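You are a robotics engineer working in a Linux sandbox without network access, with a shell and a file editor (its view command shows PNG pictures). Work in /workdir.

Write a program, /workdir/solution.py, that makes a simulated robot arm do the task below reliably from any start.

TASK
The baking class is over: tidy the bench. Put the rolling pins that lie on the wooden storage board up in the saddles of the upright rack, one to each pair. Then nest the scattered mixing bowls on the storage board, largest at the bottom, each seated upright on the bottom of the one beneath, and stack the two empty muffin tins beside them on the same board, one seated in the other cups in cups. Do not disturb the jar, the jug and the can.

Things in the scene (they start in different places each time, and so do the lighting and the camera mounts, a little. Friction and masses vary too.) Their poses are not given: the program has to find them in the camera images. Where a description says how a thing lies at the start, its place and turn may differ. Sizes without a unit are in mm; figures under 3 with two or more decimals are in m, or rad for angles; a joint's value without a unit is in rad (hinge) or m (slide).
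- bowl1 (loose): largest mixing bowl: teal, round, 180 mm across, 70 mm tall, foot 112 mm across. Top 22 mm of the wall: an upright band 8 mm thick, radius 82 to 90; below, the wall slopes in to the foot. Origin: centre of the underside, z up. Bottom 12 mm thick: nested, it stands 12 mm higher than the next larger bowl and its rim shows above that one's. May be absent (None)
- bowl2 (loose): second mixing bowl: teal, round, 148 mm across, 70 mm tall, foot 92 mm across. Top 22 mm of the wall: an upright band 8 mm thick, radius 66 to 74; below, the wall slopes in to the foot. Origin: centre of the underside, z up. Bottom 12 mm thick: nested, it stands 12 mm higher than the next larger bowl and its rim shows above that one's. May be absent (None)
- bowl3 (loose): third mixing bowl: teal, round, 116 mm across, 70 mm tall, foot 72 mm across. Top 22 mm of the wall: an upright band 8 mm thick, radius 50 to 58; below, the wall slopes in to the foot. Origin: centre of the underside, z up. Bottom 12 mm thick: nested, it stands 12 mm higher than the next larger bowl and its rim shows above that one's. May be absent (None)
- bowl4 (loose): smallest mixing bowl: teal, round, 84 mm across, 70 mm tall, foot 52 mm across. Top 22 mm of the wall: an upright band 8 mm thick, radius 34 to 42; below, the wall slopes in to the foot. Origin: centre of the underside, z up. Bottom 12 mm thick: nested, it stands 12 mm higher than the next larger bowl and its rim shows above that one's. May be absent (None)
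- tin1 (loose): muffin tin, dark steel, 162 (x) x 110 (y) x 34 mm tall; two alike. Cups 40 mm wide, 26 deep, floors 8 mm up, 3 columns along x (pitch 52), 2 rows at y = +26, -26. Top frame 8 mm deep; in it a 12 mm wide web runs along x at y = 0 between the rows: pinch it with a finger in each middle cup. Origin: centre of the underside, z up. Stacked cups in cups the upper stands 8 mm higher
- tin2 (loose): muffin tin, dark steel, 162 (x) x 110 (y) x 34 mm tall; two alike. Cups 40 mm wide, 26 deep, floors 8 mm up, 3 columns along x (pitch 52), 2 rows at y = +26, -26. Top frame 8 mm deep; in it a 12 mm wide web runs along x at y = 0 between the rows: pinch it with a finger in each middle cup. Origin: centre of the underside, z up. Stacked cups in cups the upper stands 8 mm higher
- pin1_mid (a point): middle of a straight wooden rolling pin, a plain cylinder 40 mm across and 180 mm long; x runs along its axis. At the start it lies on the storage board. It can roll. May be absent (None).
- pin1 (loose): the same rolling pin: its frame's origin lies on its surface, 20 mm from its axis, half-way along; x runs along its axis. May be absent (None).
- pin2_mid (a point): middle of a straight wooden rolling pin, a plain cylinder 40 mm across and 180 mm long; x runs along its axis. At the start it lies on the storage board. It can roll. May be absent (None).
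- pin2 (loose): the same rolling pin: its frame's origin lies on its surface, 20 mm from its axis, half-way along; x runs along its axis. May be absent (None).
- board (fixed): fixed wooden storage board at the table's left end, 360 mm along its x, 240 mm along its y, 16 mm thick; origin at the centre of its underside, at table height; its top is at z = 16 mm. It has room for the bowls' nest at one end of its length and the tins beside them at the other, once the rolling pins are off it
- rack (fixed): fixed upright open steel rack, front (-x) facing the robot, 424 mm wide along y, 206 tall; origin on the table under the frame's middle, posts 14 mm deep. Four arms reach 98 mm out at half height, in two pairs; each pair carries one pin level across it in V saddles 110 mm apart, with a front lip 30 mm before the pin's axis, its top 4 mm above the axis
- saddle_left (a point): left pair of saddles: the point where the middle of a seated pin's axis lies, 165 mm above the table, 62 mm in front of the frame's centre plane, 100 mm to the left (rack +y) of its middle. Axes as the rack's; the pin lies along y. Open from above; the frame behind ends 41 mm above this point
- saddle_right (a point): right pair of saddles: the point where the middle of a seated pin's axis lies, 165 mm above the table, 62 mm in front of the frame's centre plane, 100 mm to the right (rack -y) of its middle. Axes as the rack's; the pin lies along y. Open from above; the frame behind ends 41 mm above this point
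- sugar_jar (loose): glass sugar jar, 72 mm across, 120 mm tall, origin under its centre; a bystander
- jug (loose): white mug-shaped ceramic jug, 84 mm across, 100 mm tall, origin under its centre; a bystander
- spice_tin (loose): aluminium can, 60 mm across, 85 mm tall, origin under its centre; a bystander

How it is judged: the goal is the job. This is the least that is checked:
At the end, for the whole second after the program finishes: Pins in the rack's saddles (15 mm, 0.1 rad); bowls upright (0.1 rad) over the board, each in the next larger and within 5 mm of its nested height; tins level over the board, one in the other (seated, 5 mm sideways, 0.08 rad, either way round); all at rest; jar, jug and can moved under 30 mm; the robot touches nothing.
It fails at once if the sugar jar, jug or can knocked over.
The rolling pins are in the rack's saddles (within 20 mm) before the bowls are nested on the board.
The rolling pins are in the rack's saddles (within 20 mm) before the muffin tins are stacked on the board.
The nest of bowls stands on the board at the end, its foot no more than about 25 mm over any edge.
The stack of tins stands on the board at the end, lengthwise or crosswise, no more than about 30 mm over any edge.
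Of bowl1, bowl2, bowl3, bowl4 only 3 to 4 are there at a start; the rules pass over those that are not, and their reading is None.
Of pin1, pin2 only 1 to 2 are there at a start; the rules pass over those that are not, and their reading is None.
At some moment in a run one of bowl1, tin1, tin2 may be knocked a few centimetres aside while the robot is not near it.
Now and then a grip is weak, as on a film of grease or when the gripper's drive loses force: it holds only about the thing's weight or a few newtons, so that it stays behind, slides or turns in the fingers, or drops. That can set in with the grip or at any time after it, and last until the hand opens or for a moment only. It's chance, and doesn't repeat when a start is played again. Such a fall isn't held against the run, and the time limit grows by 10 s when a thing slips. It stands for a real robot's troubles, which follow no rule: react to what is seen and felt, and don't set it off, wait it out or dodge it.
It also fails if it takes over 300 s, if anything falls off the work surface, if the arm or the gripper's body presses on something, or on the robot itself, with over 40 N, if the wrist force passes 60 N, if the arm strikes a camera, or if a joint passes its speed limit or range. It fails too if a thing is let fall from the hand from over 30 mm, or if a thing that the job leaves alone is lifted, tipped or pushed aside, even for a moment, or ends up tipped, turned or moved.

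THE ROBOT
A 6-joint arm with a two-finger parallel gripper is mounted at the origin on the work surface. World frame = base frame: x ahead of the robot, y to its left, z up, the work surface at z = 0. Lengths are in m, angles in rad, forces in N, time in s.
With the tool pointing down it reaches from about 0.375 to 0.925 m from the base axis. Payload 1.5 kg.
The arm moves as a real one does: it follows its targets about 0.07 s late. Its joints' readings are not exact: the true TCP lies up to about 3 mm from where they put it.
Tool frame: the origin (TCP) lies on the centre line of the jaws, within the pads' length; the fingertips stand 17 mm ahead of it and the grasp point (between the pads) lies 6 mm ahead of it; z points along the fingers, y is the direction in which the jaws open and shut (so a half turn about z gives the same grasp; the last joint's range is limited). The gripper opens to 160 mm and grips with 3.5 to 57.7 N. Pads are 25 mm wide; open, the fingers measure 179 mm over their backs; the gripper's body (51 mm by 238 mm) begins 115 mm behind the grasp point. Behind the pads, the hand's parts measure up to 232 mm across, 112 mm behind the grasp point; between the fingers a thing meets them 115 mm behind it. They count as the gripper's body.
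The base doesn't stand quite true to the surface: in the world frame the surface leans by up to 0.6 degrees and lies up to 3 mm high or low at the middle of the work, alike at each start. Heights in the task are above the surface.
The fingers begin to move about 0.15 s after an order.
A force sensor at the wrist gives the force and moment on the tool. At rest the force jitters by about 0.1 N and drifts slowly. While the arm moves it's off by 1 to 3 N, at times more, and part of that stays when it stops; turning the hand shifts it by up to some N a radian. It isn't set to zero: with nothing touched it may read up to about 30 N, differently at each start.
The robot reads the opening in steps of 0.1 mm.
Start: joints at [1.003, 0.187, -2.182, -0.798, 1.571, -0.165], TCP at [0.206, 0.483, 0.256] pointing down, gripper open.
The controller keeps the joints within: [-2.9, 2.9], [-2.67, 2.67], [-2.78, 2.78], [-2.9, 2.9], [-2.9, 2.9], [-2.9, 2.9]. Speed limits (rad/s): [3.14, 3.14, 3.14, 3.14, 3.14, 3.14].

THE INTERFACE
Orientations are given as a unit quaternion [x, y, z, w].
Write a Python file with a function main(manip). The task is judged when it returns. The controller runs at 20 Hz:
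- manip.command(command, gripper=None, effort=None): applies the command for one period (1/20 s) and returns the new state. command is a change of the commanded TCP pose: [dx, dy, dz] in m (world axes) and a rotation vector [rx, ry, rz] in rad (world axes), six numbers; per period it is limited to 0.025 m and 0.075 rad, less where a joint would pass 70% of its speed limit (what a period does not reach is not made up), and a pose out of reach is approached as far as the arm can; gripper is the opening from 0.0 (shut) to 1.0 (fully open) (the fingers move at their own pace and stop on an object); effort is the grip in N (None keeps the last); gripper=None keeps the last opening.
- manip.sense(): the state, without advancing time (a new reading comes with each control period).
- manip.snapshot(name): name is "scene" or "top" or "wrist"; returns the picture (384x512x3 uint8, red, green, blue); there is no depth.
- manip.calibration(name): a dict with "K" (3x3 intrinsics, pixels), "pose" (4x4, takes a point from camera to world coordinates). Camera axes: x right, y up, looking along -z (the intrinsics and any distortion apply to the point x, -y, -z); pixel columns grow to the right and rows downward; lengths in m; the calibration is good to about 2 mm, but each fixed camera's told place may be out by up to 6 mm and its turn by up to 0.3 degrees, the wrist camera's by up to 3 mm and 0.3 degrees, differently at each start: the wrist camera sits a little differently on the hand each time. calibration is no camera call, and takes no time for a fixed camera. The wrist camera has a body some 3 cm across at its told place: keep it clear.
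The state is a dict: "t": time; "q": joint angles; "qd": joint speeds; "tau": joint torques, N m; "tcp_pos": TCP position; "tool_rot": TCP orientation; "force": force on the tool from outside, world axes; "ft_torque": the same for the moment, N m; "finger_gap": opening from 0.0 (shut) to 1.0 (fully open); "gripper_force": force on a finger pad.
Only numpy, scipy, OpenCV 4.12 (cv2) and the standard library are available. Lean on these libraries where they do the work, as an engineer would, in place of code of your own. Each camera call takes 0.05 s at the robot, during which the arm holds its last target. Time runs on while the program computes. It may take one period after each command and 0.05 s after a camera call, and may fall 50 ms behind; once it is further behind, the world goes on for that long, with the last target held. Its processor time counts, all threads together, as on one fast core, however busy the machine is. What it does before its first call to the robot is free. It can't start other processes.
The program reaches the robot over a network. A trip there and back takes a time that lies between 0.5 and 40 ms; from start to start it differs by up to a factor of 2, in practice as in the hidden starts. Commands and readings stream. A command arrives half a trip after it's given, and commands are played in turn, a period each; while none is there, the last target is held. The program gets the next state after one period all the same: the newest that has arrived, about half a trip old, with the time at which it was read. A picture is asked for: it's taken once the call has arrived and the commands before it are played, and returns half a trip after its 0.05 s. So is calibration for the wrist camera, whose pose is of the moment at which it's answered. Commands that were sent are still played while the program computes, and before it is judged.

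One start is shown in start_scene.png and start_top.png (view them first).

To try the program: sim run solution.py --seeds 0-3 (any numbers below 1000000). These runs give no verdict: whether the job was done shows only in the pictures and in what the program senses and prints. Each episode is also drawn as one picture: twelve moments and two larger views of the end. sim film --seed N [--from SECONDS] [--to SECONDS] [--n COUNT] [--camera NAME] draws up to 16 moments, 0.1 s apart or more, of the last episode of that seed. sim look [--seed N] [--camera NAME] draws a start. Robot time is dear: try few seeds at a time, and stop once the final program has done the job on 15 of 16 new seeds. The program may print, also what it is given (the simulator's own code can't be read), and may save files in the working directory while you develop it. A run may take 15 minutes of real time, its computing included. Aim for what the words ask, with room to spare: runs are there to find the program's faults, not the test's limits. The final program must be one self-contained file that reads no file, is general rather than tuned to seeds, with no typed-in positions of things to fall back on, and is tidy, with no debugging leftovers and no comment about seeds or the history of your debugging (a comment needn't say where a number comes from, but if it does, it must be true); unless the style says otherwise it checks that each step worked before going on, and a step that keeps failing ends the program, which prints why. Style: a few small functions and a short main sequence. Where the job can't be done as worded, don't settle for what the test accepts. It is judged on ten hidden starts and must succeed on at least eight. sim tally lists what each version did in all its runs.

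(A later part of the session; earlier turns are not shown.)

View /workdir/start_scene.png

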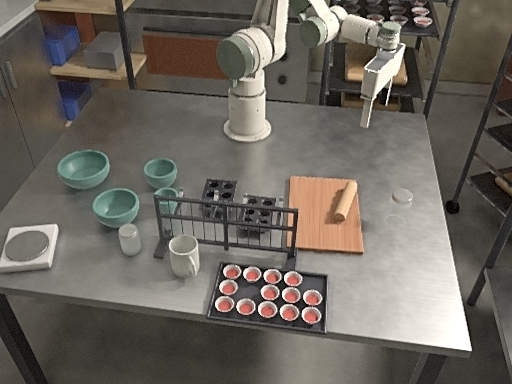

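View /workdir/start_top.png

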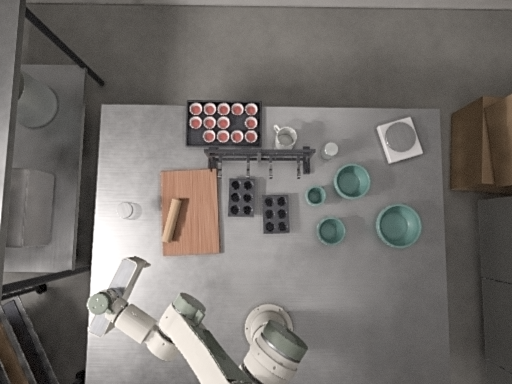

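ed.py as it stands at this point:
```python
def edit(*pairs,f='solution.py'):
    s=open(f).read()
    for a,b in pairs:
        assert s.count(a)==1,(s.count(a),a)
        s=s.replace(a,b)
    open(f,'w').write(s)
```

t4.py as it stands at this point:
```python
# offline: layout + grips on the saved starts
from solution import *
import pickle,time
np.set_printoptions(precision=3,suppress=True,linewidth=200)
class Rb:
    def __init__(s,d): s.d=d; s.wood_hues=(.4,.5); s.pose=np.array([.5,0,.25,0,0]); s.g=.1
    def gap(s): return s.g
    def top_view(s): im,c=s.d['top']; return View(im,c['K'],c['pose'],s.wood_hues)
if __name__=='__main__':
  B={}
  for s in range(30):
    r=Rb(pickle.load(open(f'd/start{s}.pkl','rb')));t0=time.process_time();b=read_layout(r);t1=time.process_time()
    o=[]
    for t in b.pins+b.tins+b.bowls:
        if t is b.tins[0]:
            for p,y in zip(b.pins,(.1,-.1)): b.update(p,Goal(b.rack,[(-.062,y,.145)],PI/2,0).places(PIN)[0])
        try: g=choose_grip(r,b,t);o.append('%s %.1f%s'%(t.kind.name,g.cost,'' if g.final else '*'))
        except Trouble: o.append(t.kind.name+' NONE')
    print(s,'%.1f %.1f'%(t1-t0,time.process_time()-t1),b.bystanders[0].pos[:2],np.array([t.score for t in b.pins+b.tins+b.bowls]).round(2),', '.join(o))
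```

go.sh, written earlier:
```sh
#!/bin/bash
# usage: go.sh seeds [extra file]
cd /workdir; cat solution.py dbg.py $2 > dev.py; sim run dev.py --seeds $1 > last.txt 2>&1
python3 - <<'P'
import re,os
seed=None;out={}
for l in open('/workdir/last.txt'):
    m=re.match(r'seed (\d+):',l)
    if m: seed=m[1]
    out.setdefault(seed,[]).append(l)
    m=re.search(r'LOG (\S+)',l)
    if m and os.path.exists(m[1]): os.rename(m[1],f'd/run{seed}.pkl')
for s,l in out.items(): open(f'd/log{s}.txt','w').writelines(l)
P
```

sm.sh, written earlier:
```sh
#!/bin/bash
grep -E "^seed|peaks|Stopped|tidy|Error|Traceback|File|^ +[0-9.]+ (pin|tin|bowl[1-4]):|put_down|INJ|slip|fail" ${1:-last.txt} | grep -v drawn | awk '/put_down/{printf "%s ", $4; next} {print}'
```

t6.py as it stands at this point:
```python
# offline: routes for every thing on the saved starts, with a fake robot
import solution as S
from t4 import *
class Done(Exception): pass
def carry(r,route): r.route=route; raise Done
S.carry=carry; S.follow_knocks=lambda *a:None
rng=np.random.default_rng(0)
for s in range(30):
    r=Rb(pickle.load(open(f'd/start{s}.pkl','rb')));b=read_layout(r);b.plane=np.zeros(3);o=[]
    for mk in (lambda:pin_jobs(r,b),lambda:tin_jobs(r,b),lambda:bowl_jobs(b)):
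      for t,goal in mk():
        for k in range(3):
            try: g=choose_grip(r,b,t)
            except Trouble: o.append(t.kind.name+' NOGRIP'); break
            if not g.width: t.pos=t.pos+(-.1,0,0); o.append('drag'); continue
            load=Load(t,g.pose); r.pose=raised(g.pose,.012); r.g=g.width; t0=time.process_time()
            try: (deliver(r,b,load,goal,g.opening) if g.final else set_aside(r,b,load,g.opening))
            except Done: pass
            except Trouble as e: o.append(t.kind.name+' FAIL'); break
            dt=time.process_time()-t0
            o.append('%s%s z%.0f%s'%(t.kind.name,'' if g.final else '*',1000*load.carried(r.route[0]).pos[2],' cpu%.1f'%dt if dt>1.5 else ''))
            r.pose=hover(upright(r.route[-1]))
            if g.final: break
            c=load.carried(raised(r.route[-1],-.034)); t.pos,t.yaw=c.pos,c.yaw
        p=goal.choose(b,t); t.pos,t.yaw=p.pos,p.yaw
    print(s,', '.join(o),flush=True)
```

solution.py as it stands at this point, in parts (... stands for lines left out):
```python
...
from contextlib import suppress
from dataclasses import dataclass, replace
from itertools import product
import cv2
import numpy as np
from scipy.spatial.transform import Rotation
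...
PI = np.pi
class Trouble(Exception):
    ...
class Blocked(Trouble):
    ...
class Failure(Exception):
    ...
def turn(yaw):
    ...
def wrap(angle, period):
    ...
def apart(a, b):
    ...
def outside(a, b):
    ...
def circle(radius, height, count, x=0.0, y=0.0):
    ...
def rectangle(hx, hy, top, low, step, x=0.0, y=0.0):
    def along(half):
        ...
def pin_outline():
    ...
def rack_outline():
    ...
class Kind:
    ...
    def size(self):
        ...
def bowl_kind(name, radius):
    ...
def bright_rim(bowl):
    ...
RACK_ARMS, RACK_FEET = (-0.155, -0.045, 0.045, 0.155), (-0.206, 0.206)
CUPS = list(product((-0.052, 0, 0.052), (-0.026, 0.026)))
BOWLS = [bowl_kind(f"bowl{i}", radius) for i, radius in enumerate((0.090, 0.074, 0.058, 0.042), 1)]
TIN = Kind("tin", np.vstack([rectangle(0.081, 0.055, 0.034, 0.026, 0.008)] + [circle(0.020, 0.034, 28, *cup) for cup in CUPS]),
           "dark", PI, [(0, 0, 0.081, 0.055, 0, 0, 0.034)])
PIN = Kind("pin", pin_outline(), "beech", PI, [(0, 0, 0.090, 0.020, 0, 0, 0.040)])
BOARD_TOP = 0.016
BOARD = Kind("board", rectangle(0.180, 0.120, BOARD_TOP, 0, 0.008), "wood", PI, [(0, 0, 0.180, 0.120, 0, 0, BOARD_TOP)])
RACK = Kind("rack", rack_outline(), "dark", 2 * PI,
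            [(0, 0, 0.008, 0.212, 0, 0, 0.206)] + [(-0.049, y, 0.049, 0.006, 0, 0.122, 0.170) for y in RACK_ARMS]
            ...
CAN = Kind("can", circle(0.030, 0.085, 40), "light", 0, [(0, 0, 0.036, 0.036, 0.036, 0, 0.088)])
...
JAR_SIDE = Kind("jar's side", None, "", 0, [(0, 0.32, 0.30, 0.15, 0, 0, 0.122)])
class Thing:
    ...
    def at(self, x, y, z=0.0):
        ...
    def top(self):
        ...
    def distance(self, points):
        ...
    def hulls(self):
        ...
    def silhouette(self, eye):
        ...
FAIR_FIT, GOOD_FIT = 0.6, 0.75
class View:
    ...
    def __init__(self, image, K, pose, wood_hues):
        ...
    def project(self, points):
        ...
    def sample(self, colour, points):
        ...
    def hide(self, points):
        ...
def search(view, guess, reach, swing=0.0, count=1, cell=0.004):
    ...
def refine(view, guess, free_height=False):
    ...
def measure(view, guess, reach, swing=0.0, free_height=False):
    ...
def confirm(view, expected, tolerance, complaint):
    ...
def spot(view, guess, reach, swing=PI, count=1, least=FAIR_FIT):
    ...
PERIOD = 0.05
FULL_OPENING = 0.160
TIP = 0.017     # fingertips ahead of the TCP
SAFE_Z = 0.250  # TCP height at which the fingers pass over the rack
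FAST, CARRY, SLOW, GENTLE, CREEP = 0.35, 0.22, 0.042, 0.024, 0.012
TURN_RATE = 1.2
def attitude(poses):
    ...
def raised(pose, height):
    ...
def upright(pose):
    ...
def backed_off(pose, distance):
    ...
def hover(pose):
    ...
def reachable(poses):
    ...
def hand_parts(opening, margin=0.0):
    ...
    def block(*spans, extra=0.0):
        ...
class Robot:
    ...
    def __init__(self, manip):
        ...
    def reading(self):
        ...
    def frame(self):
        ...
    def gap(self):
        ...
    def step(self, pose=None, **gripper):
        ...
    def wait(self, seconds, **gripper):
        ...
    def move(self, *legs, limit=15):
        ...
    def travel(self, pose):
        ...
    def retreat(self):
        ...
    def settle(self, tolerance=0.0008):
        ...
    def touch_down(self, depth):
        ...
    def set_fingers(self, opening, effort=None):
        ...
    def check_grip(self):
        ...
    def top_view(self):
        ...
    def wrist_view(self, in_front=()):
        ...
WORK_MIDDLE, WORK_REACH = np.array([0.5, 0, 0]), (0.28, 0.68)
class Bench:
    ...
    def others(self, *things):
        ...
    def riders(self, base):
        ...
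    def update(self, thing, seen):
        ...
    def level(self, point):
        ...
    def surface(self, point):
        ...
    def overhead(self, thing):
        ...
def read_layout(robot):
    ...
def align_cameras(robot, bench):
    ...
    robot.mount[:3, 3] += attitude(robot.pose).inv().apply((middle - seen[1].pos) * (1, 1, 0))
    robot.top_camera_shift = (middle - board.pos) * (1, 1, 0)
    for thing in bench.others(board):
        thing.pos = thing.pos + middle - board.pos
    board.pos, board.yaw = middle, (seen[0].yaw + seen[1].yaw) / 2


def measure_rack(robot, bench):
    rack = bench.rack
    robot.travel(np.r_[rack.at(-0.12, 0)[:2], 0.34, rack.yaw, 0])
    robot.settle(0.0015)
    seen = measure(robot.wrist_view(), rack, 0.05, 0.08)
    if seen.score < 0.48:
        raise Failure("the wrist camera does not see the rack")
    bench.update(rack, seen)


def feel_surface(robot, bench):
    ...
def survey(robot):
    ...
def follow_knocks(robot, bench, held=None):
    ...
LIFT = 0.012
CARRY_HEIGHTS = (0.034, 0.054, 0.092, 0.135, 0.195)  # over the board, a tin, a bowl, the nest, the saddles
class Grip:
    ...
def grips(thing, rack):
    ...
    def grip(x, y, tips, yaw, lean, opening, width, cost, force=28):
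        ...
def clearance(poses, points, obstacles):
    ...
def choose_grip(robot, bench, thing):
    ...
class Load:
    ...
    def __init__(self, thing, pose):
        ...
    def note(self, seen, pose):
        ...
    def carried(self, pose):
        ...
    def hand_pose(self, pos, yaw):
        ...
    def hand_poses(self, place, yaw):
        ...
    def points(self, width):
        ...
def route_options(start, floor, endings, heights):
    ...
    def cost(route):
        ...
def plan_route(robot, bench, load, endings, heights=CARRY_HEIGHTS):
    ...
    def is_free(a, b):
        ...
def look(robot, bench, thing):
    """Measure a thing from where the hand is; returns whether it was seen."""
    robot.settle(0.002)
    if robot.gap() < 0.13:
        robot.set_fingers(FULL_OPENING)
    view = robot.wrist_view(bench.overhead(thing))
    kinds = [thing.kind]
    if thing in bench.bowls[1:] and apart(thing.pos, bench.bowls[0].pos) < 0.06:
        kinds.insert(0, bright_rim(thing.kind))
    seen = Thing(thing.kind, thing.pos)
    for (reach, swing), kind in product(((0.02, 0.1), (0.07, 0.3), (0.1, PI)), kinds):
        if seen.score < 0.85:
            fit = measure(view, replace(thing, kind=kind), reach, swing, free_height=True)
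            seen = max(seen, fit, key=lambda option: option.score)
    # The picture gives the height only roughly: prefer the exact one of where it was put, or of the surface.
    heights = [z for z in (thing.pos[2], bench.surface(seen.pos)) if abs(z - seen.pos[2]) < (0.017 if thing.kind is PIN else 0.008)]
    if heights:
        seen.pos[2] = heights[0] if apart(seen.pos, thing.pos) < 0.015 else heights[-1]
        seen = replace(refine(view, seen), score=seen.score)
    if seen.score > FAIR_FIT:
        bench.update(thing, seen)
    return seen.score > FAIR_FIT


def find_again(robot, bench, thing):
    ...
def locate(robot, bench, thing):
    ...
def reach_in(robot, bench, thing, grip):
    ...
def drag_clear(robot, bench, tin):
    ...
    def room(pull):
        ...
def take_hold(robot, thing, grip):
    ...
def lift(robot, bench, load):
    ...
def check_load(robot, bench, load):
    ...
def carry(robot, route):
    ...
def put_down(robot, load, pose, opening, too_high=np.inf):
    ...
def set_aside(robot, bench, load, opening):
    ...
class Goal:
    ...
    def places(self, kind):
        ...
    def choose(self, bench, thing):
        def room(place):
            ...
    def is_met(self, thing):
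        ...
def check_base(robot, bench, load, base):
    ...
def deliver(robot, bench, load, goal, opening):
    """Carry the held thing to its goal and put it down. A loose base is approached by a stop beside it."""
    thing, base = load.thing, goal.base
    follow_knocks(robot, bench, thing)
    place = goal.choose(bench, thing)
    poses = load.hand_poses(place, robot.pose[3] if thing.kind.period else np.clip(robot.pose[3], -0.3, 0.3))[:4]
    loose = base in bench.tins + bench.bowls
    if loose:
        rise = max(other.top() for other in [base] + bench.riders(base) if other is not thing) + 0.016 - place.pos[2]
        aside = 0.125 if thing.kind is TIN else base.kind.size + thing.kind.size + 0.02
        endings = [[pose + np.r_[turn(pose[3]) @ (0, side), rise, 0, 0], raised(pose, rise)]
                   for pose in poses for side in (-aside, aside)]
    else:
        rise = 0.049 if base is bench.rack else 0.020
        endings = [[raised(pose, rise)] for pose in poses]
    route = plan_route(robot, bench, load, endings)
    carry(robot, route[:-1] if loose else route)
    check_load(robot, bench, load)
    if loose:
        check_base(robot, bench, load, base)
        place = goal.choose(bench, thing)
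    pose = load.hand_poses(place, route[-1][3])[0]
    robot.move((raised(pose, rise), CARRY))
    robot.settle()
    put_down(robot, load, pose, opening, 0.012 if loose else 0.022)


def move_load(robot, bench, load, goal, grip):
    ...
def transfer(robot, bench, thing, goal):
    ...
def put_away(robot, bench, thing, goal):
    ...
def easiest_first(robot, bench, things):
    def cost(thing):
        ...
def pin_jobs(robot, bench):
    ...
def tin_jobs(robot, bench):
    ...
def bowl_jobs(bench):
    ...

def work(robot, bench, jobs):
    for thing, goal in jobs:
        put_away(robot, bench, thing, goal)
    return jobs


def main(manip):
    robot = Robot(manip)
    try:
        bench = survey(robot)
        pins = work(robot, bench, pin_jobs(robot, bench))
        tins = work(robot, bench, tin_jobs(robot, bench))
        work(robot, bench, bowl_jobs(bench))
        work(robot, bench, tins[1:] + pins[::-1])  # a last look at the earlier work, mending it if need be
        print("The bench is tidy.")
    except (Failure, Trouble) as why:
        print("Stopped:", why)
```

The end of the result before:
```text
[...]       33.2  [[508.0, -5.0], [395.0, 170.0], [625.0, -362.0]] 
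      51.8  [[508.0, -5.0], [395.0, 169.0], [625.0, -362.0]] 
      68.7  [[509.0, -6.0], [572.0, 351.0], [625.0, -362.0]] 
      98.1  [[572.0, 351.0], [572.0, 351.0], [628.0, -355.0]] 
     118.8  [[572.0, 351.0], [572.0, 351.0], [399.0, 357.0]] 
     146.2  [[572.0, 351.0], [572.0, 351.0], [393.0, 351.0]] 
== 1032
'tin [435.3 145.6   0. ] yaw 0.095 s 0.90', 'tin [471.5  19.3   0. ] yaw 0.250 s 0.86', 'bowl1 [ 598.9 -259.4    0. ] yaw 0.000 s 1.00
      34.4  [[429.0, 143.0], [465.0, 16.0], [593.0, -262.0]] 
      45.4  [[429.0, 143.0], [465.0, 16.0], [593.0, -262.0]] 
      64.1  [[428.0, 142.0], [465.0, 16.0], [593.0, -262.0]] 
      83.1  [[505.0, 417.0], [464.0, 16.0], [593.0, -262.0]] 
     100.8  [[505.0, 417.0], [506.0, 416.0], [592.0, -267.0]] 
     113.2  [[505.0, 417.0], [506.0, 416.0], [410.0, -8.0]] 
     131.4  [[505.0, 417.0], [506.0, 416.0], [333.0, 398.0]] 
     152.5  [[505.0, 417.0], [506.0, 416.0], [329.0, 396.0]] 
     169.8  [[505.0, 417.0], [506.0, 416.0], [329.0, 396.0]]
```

```bash
cd /workdir && python3 - <<'E'
from ed import edit
edit(
('''def main(manip):''','''def check_on_board(bench, thing, overhang):
    rim = next(thing.hulls())
    rim[:, 2] = bench.board.top() - 0.005
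    if bench.board.distance(rim).max() > overhang:
        raise Failure(f"the {thing.kind.name} has been knocked over the board's edge")


def main(manip):'''),
('''        print("The bench is tidy.")''','''        check_on_board(bench, bench.tins[0], 0.025)
        check_on_board(bench, bench.bowls[0], 0.050)
        print("The bench is tidy.")'''),
)
E
sed -i 's/for s in range(30):/for s in range(1000,1040):/' t6.py; python3 t6.py
```

```text
1000 pin z195, tin z54, tin z34, bowl1 z92, bowl2 z92, bowl3 z34, bowl4 z34
1001 pin z195, tin z34, tin z34, bowl2 z92, bowl3 z34, bowl4 z34
1002 pin z54, tin z54, tin z34, bowl1 z92, bowl2 z92, bowl3 z34, bowl4 z34
1003 pin z195, pin z34, tin z34, tin z34, bowl2 z92, bowl3 z34, bowl4 z34
1004 pin z92, pin z195, tin z54, tin z34, bowl1 z92, bowl2 z92, bowl3 z34, bowl4 z34
1005 pin z54, pin z54, tin z34, tin z34, bowl2 z92, bowl3 z92, bowl4 z34
1006 pin z195, tin z54, tin z34, bowl2 z92, bowl3 z34, bowl4 z34
1007 pin z34, tin z54, tin z34, bowl1 z92, bowl2 z92, bowl3 z92, bowl4 z34
1008 pin z34, tin z54, tin z34, bowl1 z34, bowl2 z34, bowl4 z34
1009 pin z195, pin z34, tin z34, tin z34, bowl1 z92, bowl2 z92, bowl3 z34, bowl4 z34
1010 pin z34, tin z54, tin z34, bowl1 z92, bowl2 z92, bowl3 z34
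1011 pin z34, tin z34, tin z34, bowl1 z92, bowl2 z92, bowl3 z34, bowl4 z34
1012 pin z195, tin z54, tin z34, bowl2 z34, bowl3 z92, bowl4 z34
1013 pin z195, pin z54, tin z34, tin z34, bowl1 z92, bowl2 z92, bowl3 z34, bowl4 z34
1014 pin z34, tin z54, drag, tin z34, bowl1 z92, bowl2 z92, bowl3 z34, bowl4 z34
1015 pin z195, tin z54, tin z34, bowl1 z92, bowl2 z34, bowl3 z34
1016 pin z34, tin z54, tin z34, bowl1 z92, bowl2 z34, bowl4 z34
1017 pin z54, tin z34, tin z34, bowl1 z92, bowl2 z34, bowl4 z34
1018 pin z34, tin z54, tin z34, bowl2 z92, bowl3 z34, bowl4 z34
1019 pin z54, pin z54, tin z54, tin z34, bowl1 z92, bowl3 z34, bowl4 z34
1020 pin z195, tin z54, tin z34, bowl1 z92, bowl3 z34, bowl4 z34
1021 pin z54, pin z54, tin z34, tin z34, bowl1 z92, bowl2 z92, bowl3 z34, bowl4 z34
1022 pin z92, tin z92, tin z34, bowl1 z92, bowl2 z92, bowl3 z34, bowl4 z34
1023 pin z54, tin z54, tin z34, bowl1 z92, bowl2 z34, bowl3 z34
1024 pin z54, tin z54, tin z34, bowl2 z92, bowl3 z34, bowl4 z34
1025 pin z54, tin z54, tin z34, bowl1 z92, bowl2 z92, bowl3 z34, bowl4 z34
1026 pin z54, pin z195, tin z54, drag, tin z92, bowl1 z92, bowl2 z92, bowl3 z34
1027 pin z92, pin z34, tin z34, tin z34, bowl1 z92, bowl2 z92, bowl3 z34, bowl4 z34
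1028 pin z195, tin z34, tin FAIL, bowl2 z92, bowl3 z34, bowl4 z34
1029 pin z34, tin z54, tin FAIL, bowl1 z92, bowl2 z92, bowl3 z34, bowl4 z34
1030 pin z195, pin z34, tin z54, tin z34, bowl2 z92, bowl3 z34, bowl4 z34
1031 pin z54, tin z54, tin z34, bowl1 z92, bowl2 z34, bowl3 z34, bowl4 z34
1032 pin z34, tin z34, tin z34, bowl1 z92, bowl2 z92, bowl3 z34, bowl4 z34
1033 pin z195, tin z54, tin z34, bowl1 z92, bowl3 z34, bowl4 z34
1034 pin z34, tin z54, tin z34, bowl1 z92, bowl2 z34, bowl4 z34
1035 pin z54, tin z54, tin z34, bowl1 z92, bowl2 z92, bowl3 z34, bowl4 z34
1036 pin z34, tin z34, tin z34, bowl1 z92, bowl2 z92, bowl3 z34, bowl4 z34
1037 pin z195, pin z34, tin z54, tin z92, bowl1 z92, bowl2 z92, bowl3 z34, bowl4* z12, bowl4 z34
1038 pin z34, tin z54, tin z34, bowl1 z92, bowl2 z92, bowl3 z34, bowl4 z34
1039 pin z34, tin z54, tin z34, bowl1 z92, bowl2 z92, bowl3 z34, bowl4 z34
```

```bash
cd /workdir && python3 - <<'E'
import solution as S
from t4 import *
for s in (1028,1029):
    r=Rb(pickle.load(open(f'd/start{s}.pkl','rb')));b=read_layout(r);b.plane=np.zeros(3)
    for t,goal in pin_jobs(r,b): p=goal.choose(b,t); t.pos,t.yaw=p.pos,p.yaw
    (lo,g1),(up,g2)=tin_jobs(r,b);p=g1.choose(b,lo); lo.pos,lo.yaw=p.pos,p.yaw
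    g=choose_grip(r,b,up);print(s,g,'rack',b.rack.pos,b.rack.yaw,'tin',up.pos,up.yaw,'lower',lo.pos,lo.yaw)
    load=Load(up,g.pose);r.pose=raised(g.pose,.012);pts=load.points(.013)
    print('start',[(o.kind.name,clearance(r.pose,pts,[o])) for o in b.others(up)])
    print('start34',clearance(raised(r.pose,.022),pts,b.others(up)))
    pl=g2.choose(b,up)
    for pose in load.hand_poses(pl,r.pose[3]):
        print(pose,[(o.kind.name,clearance(raised(pose,.042),pts,[o]).round(3)) for o in b.others(up) if clearance(raised(pose,.042),pts,[o])<.03])
        for side in (-.125,.125): q=pose+np.r_[turn(pose[3])@(0,side),.042,0,0];print('  ',q,reachable(q),clearance(q,pts,b.others(up)))
E
```

```text
1028 Grip(pose=array([ 0.56 , -0.06 ,  0.041, -1.408, -0.   ]), opening=0.0425, width=0.013, force=28, cost=np.float64(2.4117601334592416), final=True) rack [0.714 0.049 0.   ] 0.004597940593996732 tin [ 0.581 -0.03   0.   ] 0.16270509376786768 lower [0.589 0.346 0.016] 1.4739818480754743
start [('board', array([1.])), ('rack', array([0.013])), ('pin', array([0.074])), ('tin', array([1.])), ('bowl2', array([1.])), ('bowl3', array([0.078])), ('bowl4', array([0.109])), ('can', array([1.])), ("jar's side", array([1.]))]
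start34 [0.017]
[ 0.612  0.317  0.065 -0.097 -0.   ] [('pin', array([0.028])), ('tin', array([0.016]))]
   [ 0.6    0.193  0.107 -0.097  0.   ] True [0.001]
   [ 0.624  0.442  0.107 -0.097  0.   ] True [-0.036]
[ 0.565  0.374  0.065  3.045 -0.   ] [('tin', array([0.016]))]
   [0.577 0.499 0.107 3.045 0.   ] True [-0.036]
   [0.553 0.25  0.107 3.045 0.   ] False [0.016]
1029 Grip(pose=array([ 0.543,  0.086,  0.041, -0.226, -0.   ]), opening=0.0425, width=0.013, force=28, cost=np.float64(2.0836954254767006), final=True) rack [0.715 0.029 0.   ] 0.03740514756882539 tin [0.523 0.117 0.   ] 1.3443861840997382 lower [0.587 0.348 0.016] 1.6431895165436639
start [('board', array([0.011])), ('rack', array([0.019])), ('pin', array([0.032])), ('tin', array([0.065])), ('bowl1', array([1.])), ('bowl2', array([1.])), ('bowl3', array([1.])), ('bowl4', array([1.])), ('can', array([1.])), ("jar's side", array([1.]))]
start34 [0.021]
[ 0.614  0.324  0.065  0.072 -0.   ] [('pin', array([0.028])), ('tin', array([0.016]))]
   [0.624 0.199 0.107 0.072 0.   ] True [-0.01]
   [0.605 0.448 0.107 0.072 0.   ] True [-0.036]
```

```bash
cd /workdir && python3 - <<'E'
from ed import edit
edit(
('''        endings = [[pose + np.r_[turn(pose[3]) @ (0, side), rise, 0, 0], raised(pose, rise)]
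                   for pose in poses for side in (-aside, aside)]
''','''        stops = [(0, -aside), (0, aside)] + [(-aside, 0)] * (thing.kind is TIN)
        endings = [[pose + np.r_[turn(pose[3]) @ stop, rise, 0, 0], raised(pose, rise)] for pose in poses for stop in stops]
'''))
E
python3 t6.py | grep -cE "FAIL|NOGRIP"; ./go.sh 103,1029,1037,1005; ./sm.sh; grep drawn last.txt
```

```text
0
seed 103: ran (161.97 s, 4.5 s of it while the program computed)
  peaks (forces smoothed over 0.04 s; joint_speed as a share of its limit): {'wrist_N': 17.43, 'joint_speed': 0.5}
      32.6 pin: the grip is weak
0.3 0.2 0.6 -0.2 -0.1 0.0      160.5 The bench is tidy.
seed 1029: ran (172.02 s, 4.06 s of it while the program computed)
  peaks (forces smoothed over 0.04 s; joint_speed as a share of its limit): {'wrist_N': 18.32, 'joint_speed': 0.49}
2.0 0.1 8.5 0.3      108.8 bowl2: the grip is weak
0.0 -0.1 -0.0      170.6 The bench is tidy.
seed 1037: ran (198.92 s, 3.96 s of it while the program computed)
  peaks (forces smoothed over 0.04 s; joint_speed as a share of its limit): {'wrist_N': 17.71, 'joint_speed': 0.49}
3.5 -0.1 0.1 1.1 0.7 -0.6 0.2 -0.1 -0.1      197.5 The bench is tidy.
seed 1005: ran (163.58 s, 2.37 s of it while the program computed)
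  peaks (forces smoothed over 0.04 s; joint_speed as a share of its limit): {'wrist_N': 19.96, 'joint_speed': 0.49}
2.4 0.4 0.1 1.0 -0.1 -0.3 -0.2      162.2 The bench is tidy.
seed 103 drawn, picture: /workdir/pics/film_100_103.png
seed 1005 drawn, picture: /workdir/pics/film_100_1005.png
seed 1029 drawn, picture: /workdir/pics/film_100_1029.png
seed 1037 drawn, picture: /workdir/pics/film_100_1037.png
```

```bash
cd /workdir && grep -B14 -A6 "miss 8.5" d/log1029.txt; cat > ends.py <<'E'
import sys,glob,cv2,numpy as np,os
ims=[]
for s in sys.argv[1:]:
    f=max(glob.glob(f'pics/film_*_{s}.png'),key=os.path.getmtime);im=cv2.imread(f)
    top=cv2.resize(im[675+110:675+330,600+130:600+430],None,fx=2,fy=2,interpolation=cv2.INTER_CUBIC)
    sc=cv2.resize(im[450+75:450+175,900+70:900+255],(814,440),interpolation=cv2.INTER_CUBIC)
    wr=cv2.resize(im[675:,:600],(586,440));o=np.hstack([top,sc,wr]);cv2.putText(o,s,(5,30),0,1,(255,0,255),2);ims.append(o)
cv2.imwrite('m.png',np.vstack(ims))
E
python3 ends.py 103 1005 1029 1037
```

View /workdir/m.png

```text
      61.5 choose_grip tin [541.4  99.8  39. ] yaw -0.23 lean -0.00 open 42 cost 2.29 cpu 0.01
      63.2    v17 tin [520.7 129.8  -2.5] yaw 1.354 s 0.84 d [-1.3 -1.3 -0.5]
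      63.2    v17 tin [520.7 129.8  -2.5] yaw 1.354 s 0.84 d [-1.3 -1.3 -0.5]
      63.2    v17 tin [520.7 129.8  -2.5] yaw 1.354 s 0.84 d [-1.3 -1.3 -0.5]
      63.2    v17 tin [520.8 129.7  -2. ] yaw 1.354 s 0.84 d [ 0.1 -0.1  0. ]
      63.2 choose_grip tin [540.6  98.7  39. ] yaw -0.22 lean -0.00 open 42 cost 2.04 cpu 0.01
      66.3    v18 tin [520.2 131.6  -2. ] yaw 1.351 s 0.90 d [-0.6  1.9  0. ]
      68.9 take_hold gap 12.9 F 30.8 cpu 0.01
      69.7    v19 tin [520.3 134.   10.4] yaw 1.354 s 0.91 d [-0.   2.5  0. ]
      69.7 follow_knocks [[586.0, 362.0], [520.0, 132.0], [397.0, -491.0]] cpu 0.03
      69.7 plan_route [[540, 101, 75, -12], [540, 150, 75, -12], [540, 150, 104, -12], [490, 326, 104, 5], [615, 336, 104, 5]] cpu 0.12
      72.9    v21 tin [461.7 351.3  62.2] yaw 1.667 s 0.89 d [ 0.9 -0.4  0. ]
      73.0    v22 tin [585.6 364.2  12.5] yaw -1.485 s 0.73 d [-0.2  2.   0. ]
      73.0    v22 tin [585.6 364.3  12.5] yaw -1.484 s 0.72 d [-0.2 -4.   0. ]
      78.3 put_down miss 8.5 cpu 0.05
      80.6    v23 tin [587.  362.1  20.3] yaw 1.638 s 0.82 d [-1.7 -3.2 -0.2]
      80.6    v23 tin [587.  362.1  20.3] yaw 1.638 s 0.82 d [-1.7 -3.2 -0.2]
      80.6    v23 tin [587.  362.1  20.3] yaw 1.638 s 0.82 d [-1.7 -3.2 -0.2]
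      80.6    v23 tin [587.1 362.   20.5] yaw 1.638 s 0.82 d [ 0. -0.  0.]
      80.6 choose_grip bowl1 [ 397.3 -405.3   73.8] yaw 0.00 lean 0.00 open 30 cost 0.09 cpu 0.01
      84.0    v24 bowl1 [ 397.4 -496.5    3.1] yaw 0.000 s 1.00 d [0.1 0.8 1.2]
```

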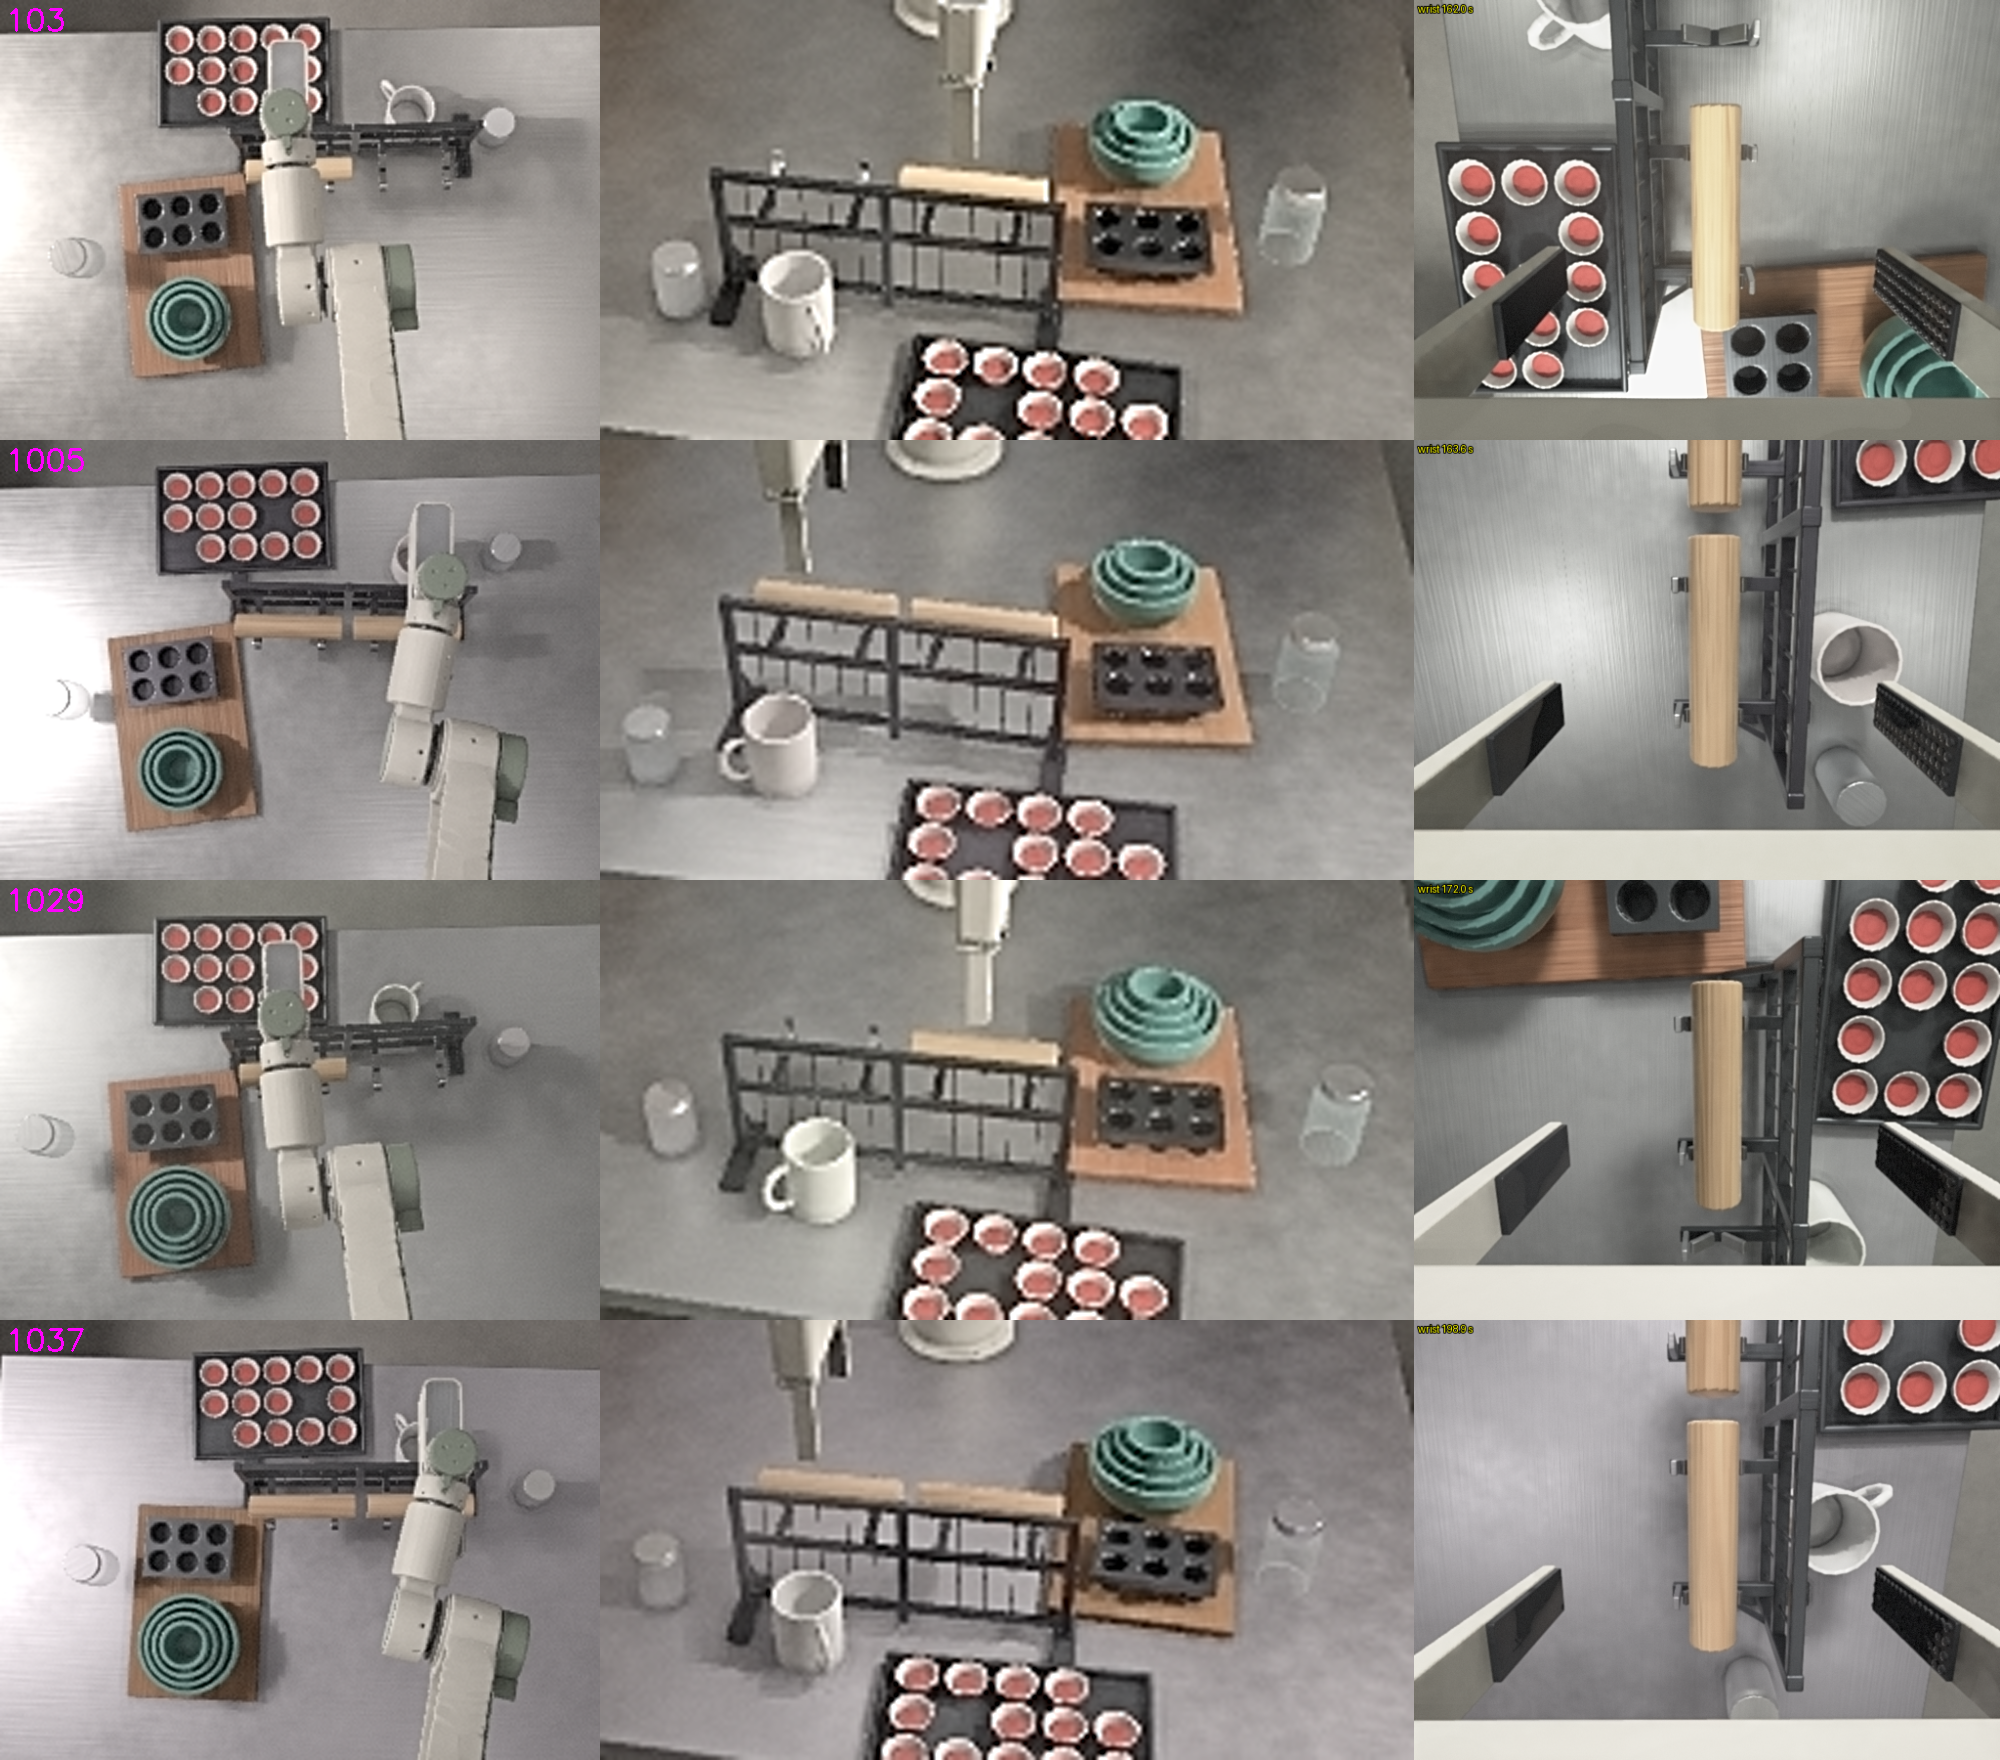

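```bash
cd /workdir && python3 - <<'E'
from ed import edit
edit(
('''    if seen.score > FAIR_FIT:
        bench.update(thing, seen)
    return seen.score > FAIR_FIT
''','''    found = seen.score > FAIR_FIT and seen.pos[2] > bench.level(seen.pos) - 0.02
    if found:
        bench.update(thing, seen)
    return found
'''),
('''    heights = [z for z in (thing.pos[2], bench.surface(seen.pos)) if abs(z - seen.pos[2]) < (0.017 if thing.kind is PIN else 0.008)]
''','''    doubt = 0.017 if thing.kind is PIN else 0.008
    heights = [z for z in (thing.pos[2], bench.surface(seen.pos)) if abs(z - seen.pos[2]) < doubt]
'''),
('''def measure_rack(robot, bench):
''','''def measure_rack(robot, bench):
    """Fix the rack's pose with the wrist camera, before the hand goes down near it."""
'''),
)
E
python3 -m pyflakes solution.py 2>&1 | head; awk 'length>125{print FILENAME": "FNR": "length}' solution.py; wc -l solution.py; grep -niE "seed|debug|todo" solution.py; python3 - <<'E'
import re
s=open('/workdir/solution.py').read()
for n in re.findall(r'def (\w+)',s)+re.findall(r'^([A-Z_]+)\b',s,re.M):
    if len(re.findall(r'\b'+n+r'\b',s))<2: print('unused',n)
E
sed -n '835,1030p' solution.py
```

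```text
solution.py: 111: 127
solution.py: 521: 126
1081 solution.py
unused main
        return min(0.1, *(other.distance(way).min() for other in bench.others(tin, bench.rack)))

    pull = max(pulls, key=room)
    end = backed_off(np.r_[start[:3] + pull, start[3], 0], TIP)
    robot.move((end, 0.08))
    robot.move((end - np.r_[pull * 0.005 / np.linalg.norm(pull), 0, 0], SLOW))
    tin.pos = tin.pos + 0.85 * pull


def take_hold(robot, thing, grip):
    robot.set_fingers(0, grip.force)
    if abs(robot.gap() - grip.width) > 0.007:
        raise Trouble(f"the fingers closed to {robot.gap() * 1000:.0f} mm")
    robot.check_grip()
    robot.held_width = robot.gap()
    return Load(thing, robot.pose)


def lift(robot, bench, load):
    """Raise the thing a little; if it does not come along firmly, lower it and let go."""
    start = robot.pose
    try:
        for height in np.linspace(0, LIFT, 10):
            robot.step(raised(start, height))
            robot.check_grip()
        check_load(robot, bench, load)
        robot.check_grip()
    except Trouble:
        if robot.held_width is not None:
            robot.held_width = None
            with suppress(Blocked):
                robot.move((start, GENTLE), limit=5)
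        raise


def check_load(robot, bench, load):
    """Look at the thing in the hand: follow a small shift, object to a large one."""
    robot.settle(0.0015)
    view = robot.wrist_view(bench.overhead(load.carried(robot.pose)))
    pose = np.r_[robot.state["tcp_pos"], robot.pose[3:]]
    load.note(confirm(view, load.carried(pose), 0.012, "it shifted in the fingers"), pose)


def carry(robot, route):
    for pose in route:
        if np.abs(pose - robot.pose).max() > 0.001:
            robot.move((pose, CARRY))


def put_down(robot, load, pose, opening, too_high=np.inf):
    """Lower the thing until it is borne, and let go unless that is too high above the expected pose."""
    with suppress(Blocked):
        robot.move((raised(pose, min(0.034, robot.pose[2] - pose[2])), SLOW), (raised(pose, 0.004), GENTLE), limit=5)
    miss = robot.touch_down(robot.pose[2] - pose[2] + 0.015) - pose[2]
    if miss > too_high:
        robot.move((raised(robot.pose, 0.008), SLOW))
        raise Trouble(f"it is borne {miss * 1000:.0f} mm too high")
    placed = load.carried(pose)
    load.thing.pos, load.thing.yaw = placed.pos, placed.yaw
    robot.set_fingers(opening)


def set_aside(robot, bench, load, opening):
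    """Put the held thing on the nearest free piece of table where the hand can get at it."""
    here = load.carried(robot.pose)
    spots = [np.array([x, y, bench.level((x, y))]) for x in np.arange(0.36, 0.57, 0.02) for y in np.arange(-0.42, 0.3, 0.04)]
    spots = [p for p in sorted(spots, key=lambda p: apart(p, here.pos)) if bench.rack.distance(p + (0, 0, 0.15)) > 0.035
             and all(other.distance(p + (0, 0, 0.008)) > 0.05 for other in bench.others(load.thing))]
    poses = np.array([load.hand_pose(p, robot.pose[3]) for p in spots])
    room = np.minimum(clearance(poses, load.points(opening), bench.others(load.thing)),
                      clearance(upright(poses), np.vstack(hand_parts(opening)), bench.others(load.thing)))
    endings = [[raised(pose, 0.034)] for pose in poses[room > 0.012] if reachable([pose, hover(upright(pose))])]
    route = plan_route(robot, bench, load, endings[:10:2], (LIFT,) + CARRY_HEIGHTS)
    carry(robot, route)
    put_down(robot, load, raised(route[-1], -0.034), opening)
    robot.move((upright(raised(robot.pose, 0.003)), SLOW))


@dataclass
class Goal:
    """Where a thing belongs, in the frame of a base; further offsets serve if the first is crowded."""
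    base: Thing
    offsets: list
    yaw: float
    tolerance: float

    def places(self, kind):
        return [Thing(kind, self.base.at(*offset), self.base.yaw + self.yaw) for offset in self.offsets]

    def choose(self, bench, thing):
        def room(place):
            return min(other.distance(next(place.hulls())).min() for other in bench.others(thing, self.base))
        return max(self.places(thing.kind), key=lambda place: min(room(place), 0.015))

    def is_met(self, thing):
        period = thing.kind.period
        return any(apart(thing.pos, place.pos) < self.tolerance and abs(thing.pos[2] - place.pos[2]) < 0.005
                   and (not period or abs(wrap(thing.yaw - place.yaw, period)) < 10 * self.tolerance)
                   for place in self.places(thing.kind))


def check_base(robot, bench, load, base):
    """From beside it, make sure of the thing that the load is to go into."""
    view = robot.wrist_view([load.carried(robot.pose)] + bench.overhead(base))
    seen = refine(view, base)
    if seen.score < GOOD_FIT or apart(seen.pos, base.pos) > 0.004:
        seen = max(seen, measure(view, base, 0.07, 0.7), key=lambda option: option.score)
    if seen.score < FAIR_FIT:
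        raise Trouble("its base is not where it was")
    if apart(seen.pos, base.pos) > 0.004 or abs(seen.yaw - base.yaw) > 0.03:
        bench.update(base, seen)


def deliver(robot, bench, load, goal, opening):
    """Carry the held thing to its goal and put it down. A loose base is approached by a stop beside it."""
    thing, base = load.thing, goal.base
    follow_knocks(robot, bench, thing)
    place = goal.choose(bench, thing)
    poses = load.hand_poses(place, robot.pose[3] if thing.kind.period else np.clip(robot.pose[3], -0.3, 0.3))[:4]
    loose = base in bench.tins + bench.bowls
    if loose:
        rise = max(other.top() for other in [base] + bench.riders(base) if other is not thing) + 0.016 - place.pos[2]
        aside = 0.125 if thing.kind is TIN else base.kind.size + thing.kind.size + 0.02
        stops = [(0, -aside), (0, aside)] + [(-aside, 0)] * (thing.kind is TIN)
        endings = [[pose + np.r_[turn(pose[3]) @ stop, rise, 0, 0], raised(pose, rise)] for pose in poses for stop in stops]
    else:
        rise = 0.049 if base is bench.rack else 0.020
        endings = [[raised(pose, rise)] for pose in poses]
    route = plan_route(robot, bench, load, endings)
    carry(robot, route[:-1] if loose else route)
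    check_load(robot, bench, load)
    if loose:
        check_base(robot, bench, load, base)
        place = goal.choose(bench, thing)
    pose = load.hand_poses(place, route[-1][3])[0]
    robot.move((raised(pose, rise), CARRY))
    robot.settle()
    put_down(robot, load, pose, opening, 0.012 if loose else 0.022)


def move_load(robot, bench, load, goal, grip):
    """Deliver the lifted thing; if that cannot be, put it down where it can be taken anew."""
    try:
        if grip.final:
            return deliver(robot, bench, load, goal, grip.opening)
    except Trouble as trouble:
        if robot.held_width is None:
            raise
        print(f"{load.thing.kind.name}: {trouble}")
    set_aside(robot, bench, load, grip.opening)


def transfer(robot, bench, thing, goal):
    """One try at taking a thing to its goal, or at least to where it can be taken better."""
    grip, load = choose_grip(robot, bench, thing), None
    try:
        reach_in(robot, bench, thing, grip)
        if grip.width:
            load = take_hold(robot, thing, grip)
            lift(robot, bench, load)
            move_load(robot, bench, load, goal, grip)
        else:
            drag_clear(robot, bench, thing)
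    except Trouble as trouble:
        if robot.held_width is not None:
            raise Failure(f"the {thing.kind.name} cannot be put down: {trouble}")
        print(f"{thing.kind.name}: {trouble}")
        if load:
            fallen, place = load.carried(robot.pose), goal.choose(bench, thing)
            height = place.pos[2] if apart(fallen.pos, place.pos) < 0.02 else bench.surface(fallen.pos)
            thing.pos, thing.yaw = np.r_[fallen.pos[:2], height], fallen.yaw
        robot.set_fingers(grip.opening)
    robot.retreat()


def put_away(robot, bench, thing, goal):
    """Move a thing until the wrist camera sees it at its goal."""
    why = "it does not come to rest in its place"
    for _ in range(6):
        try:
            locate(robot, bench, thing)
            if goal.is_met(thing):
                return
            transfer(robot, bench, thing, goal)
            if goal.is_met(thing) and look(robot, bench, thing) and goal.is_met(thing):
                return
        except Trouble as trouble:
            why = trouble
            print(f"{thing.kind.name}: {trouble}")
    raise Failure(f"the {thing.kind.name} could not be put away: {why}")


# ---------------------------------------------------------------- the job


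def easiest_first(robot, bench, things):
```

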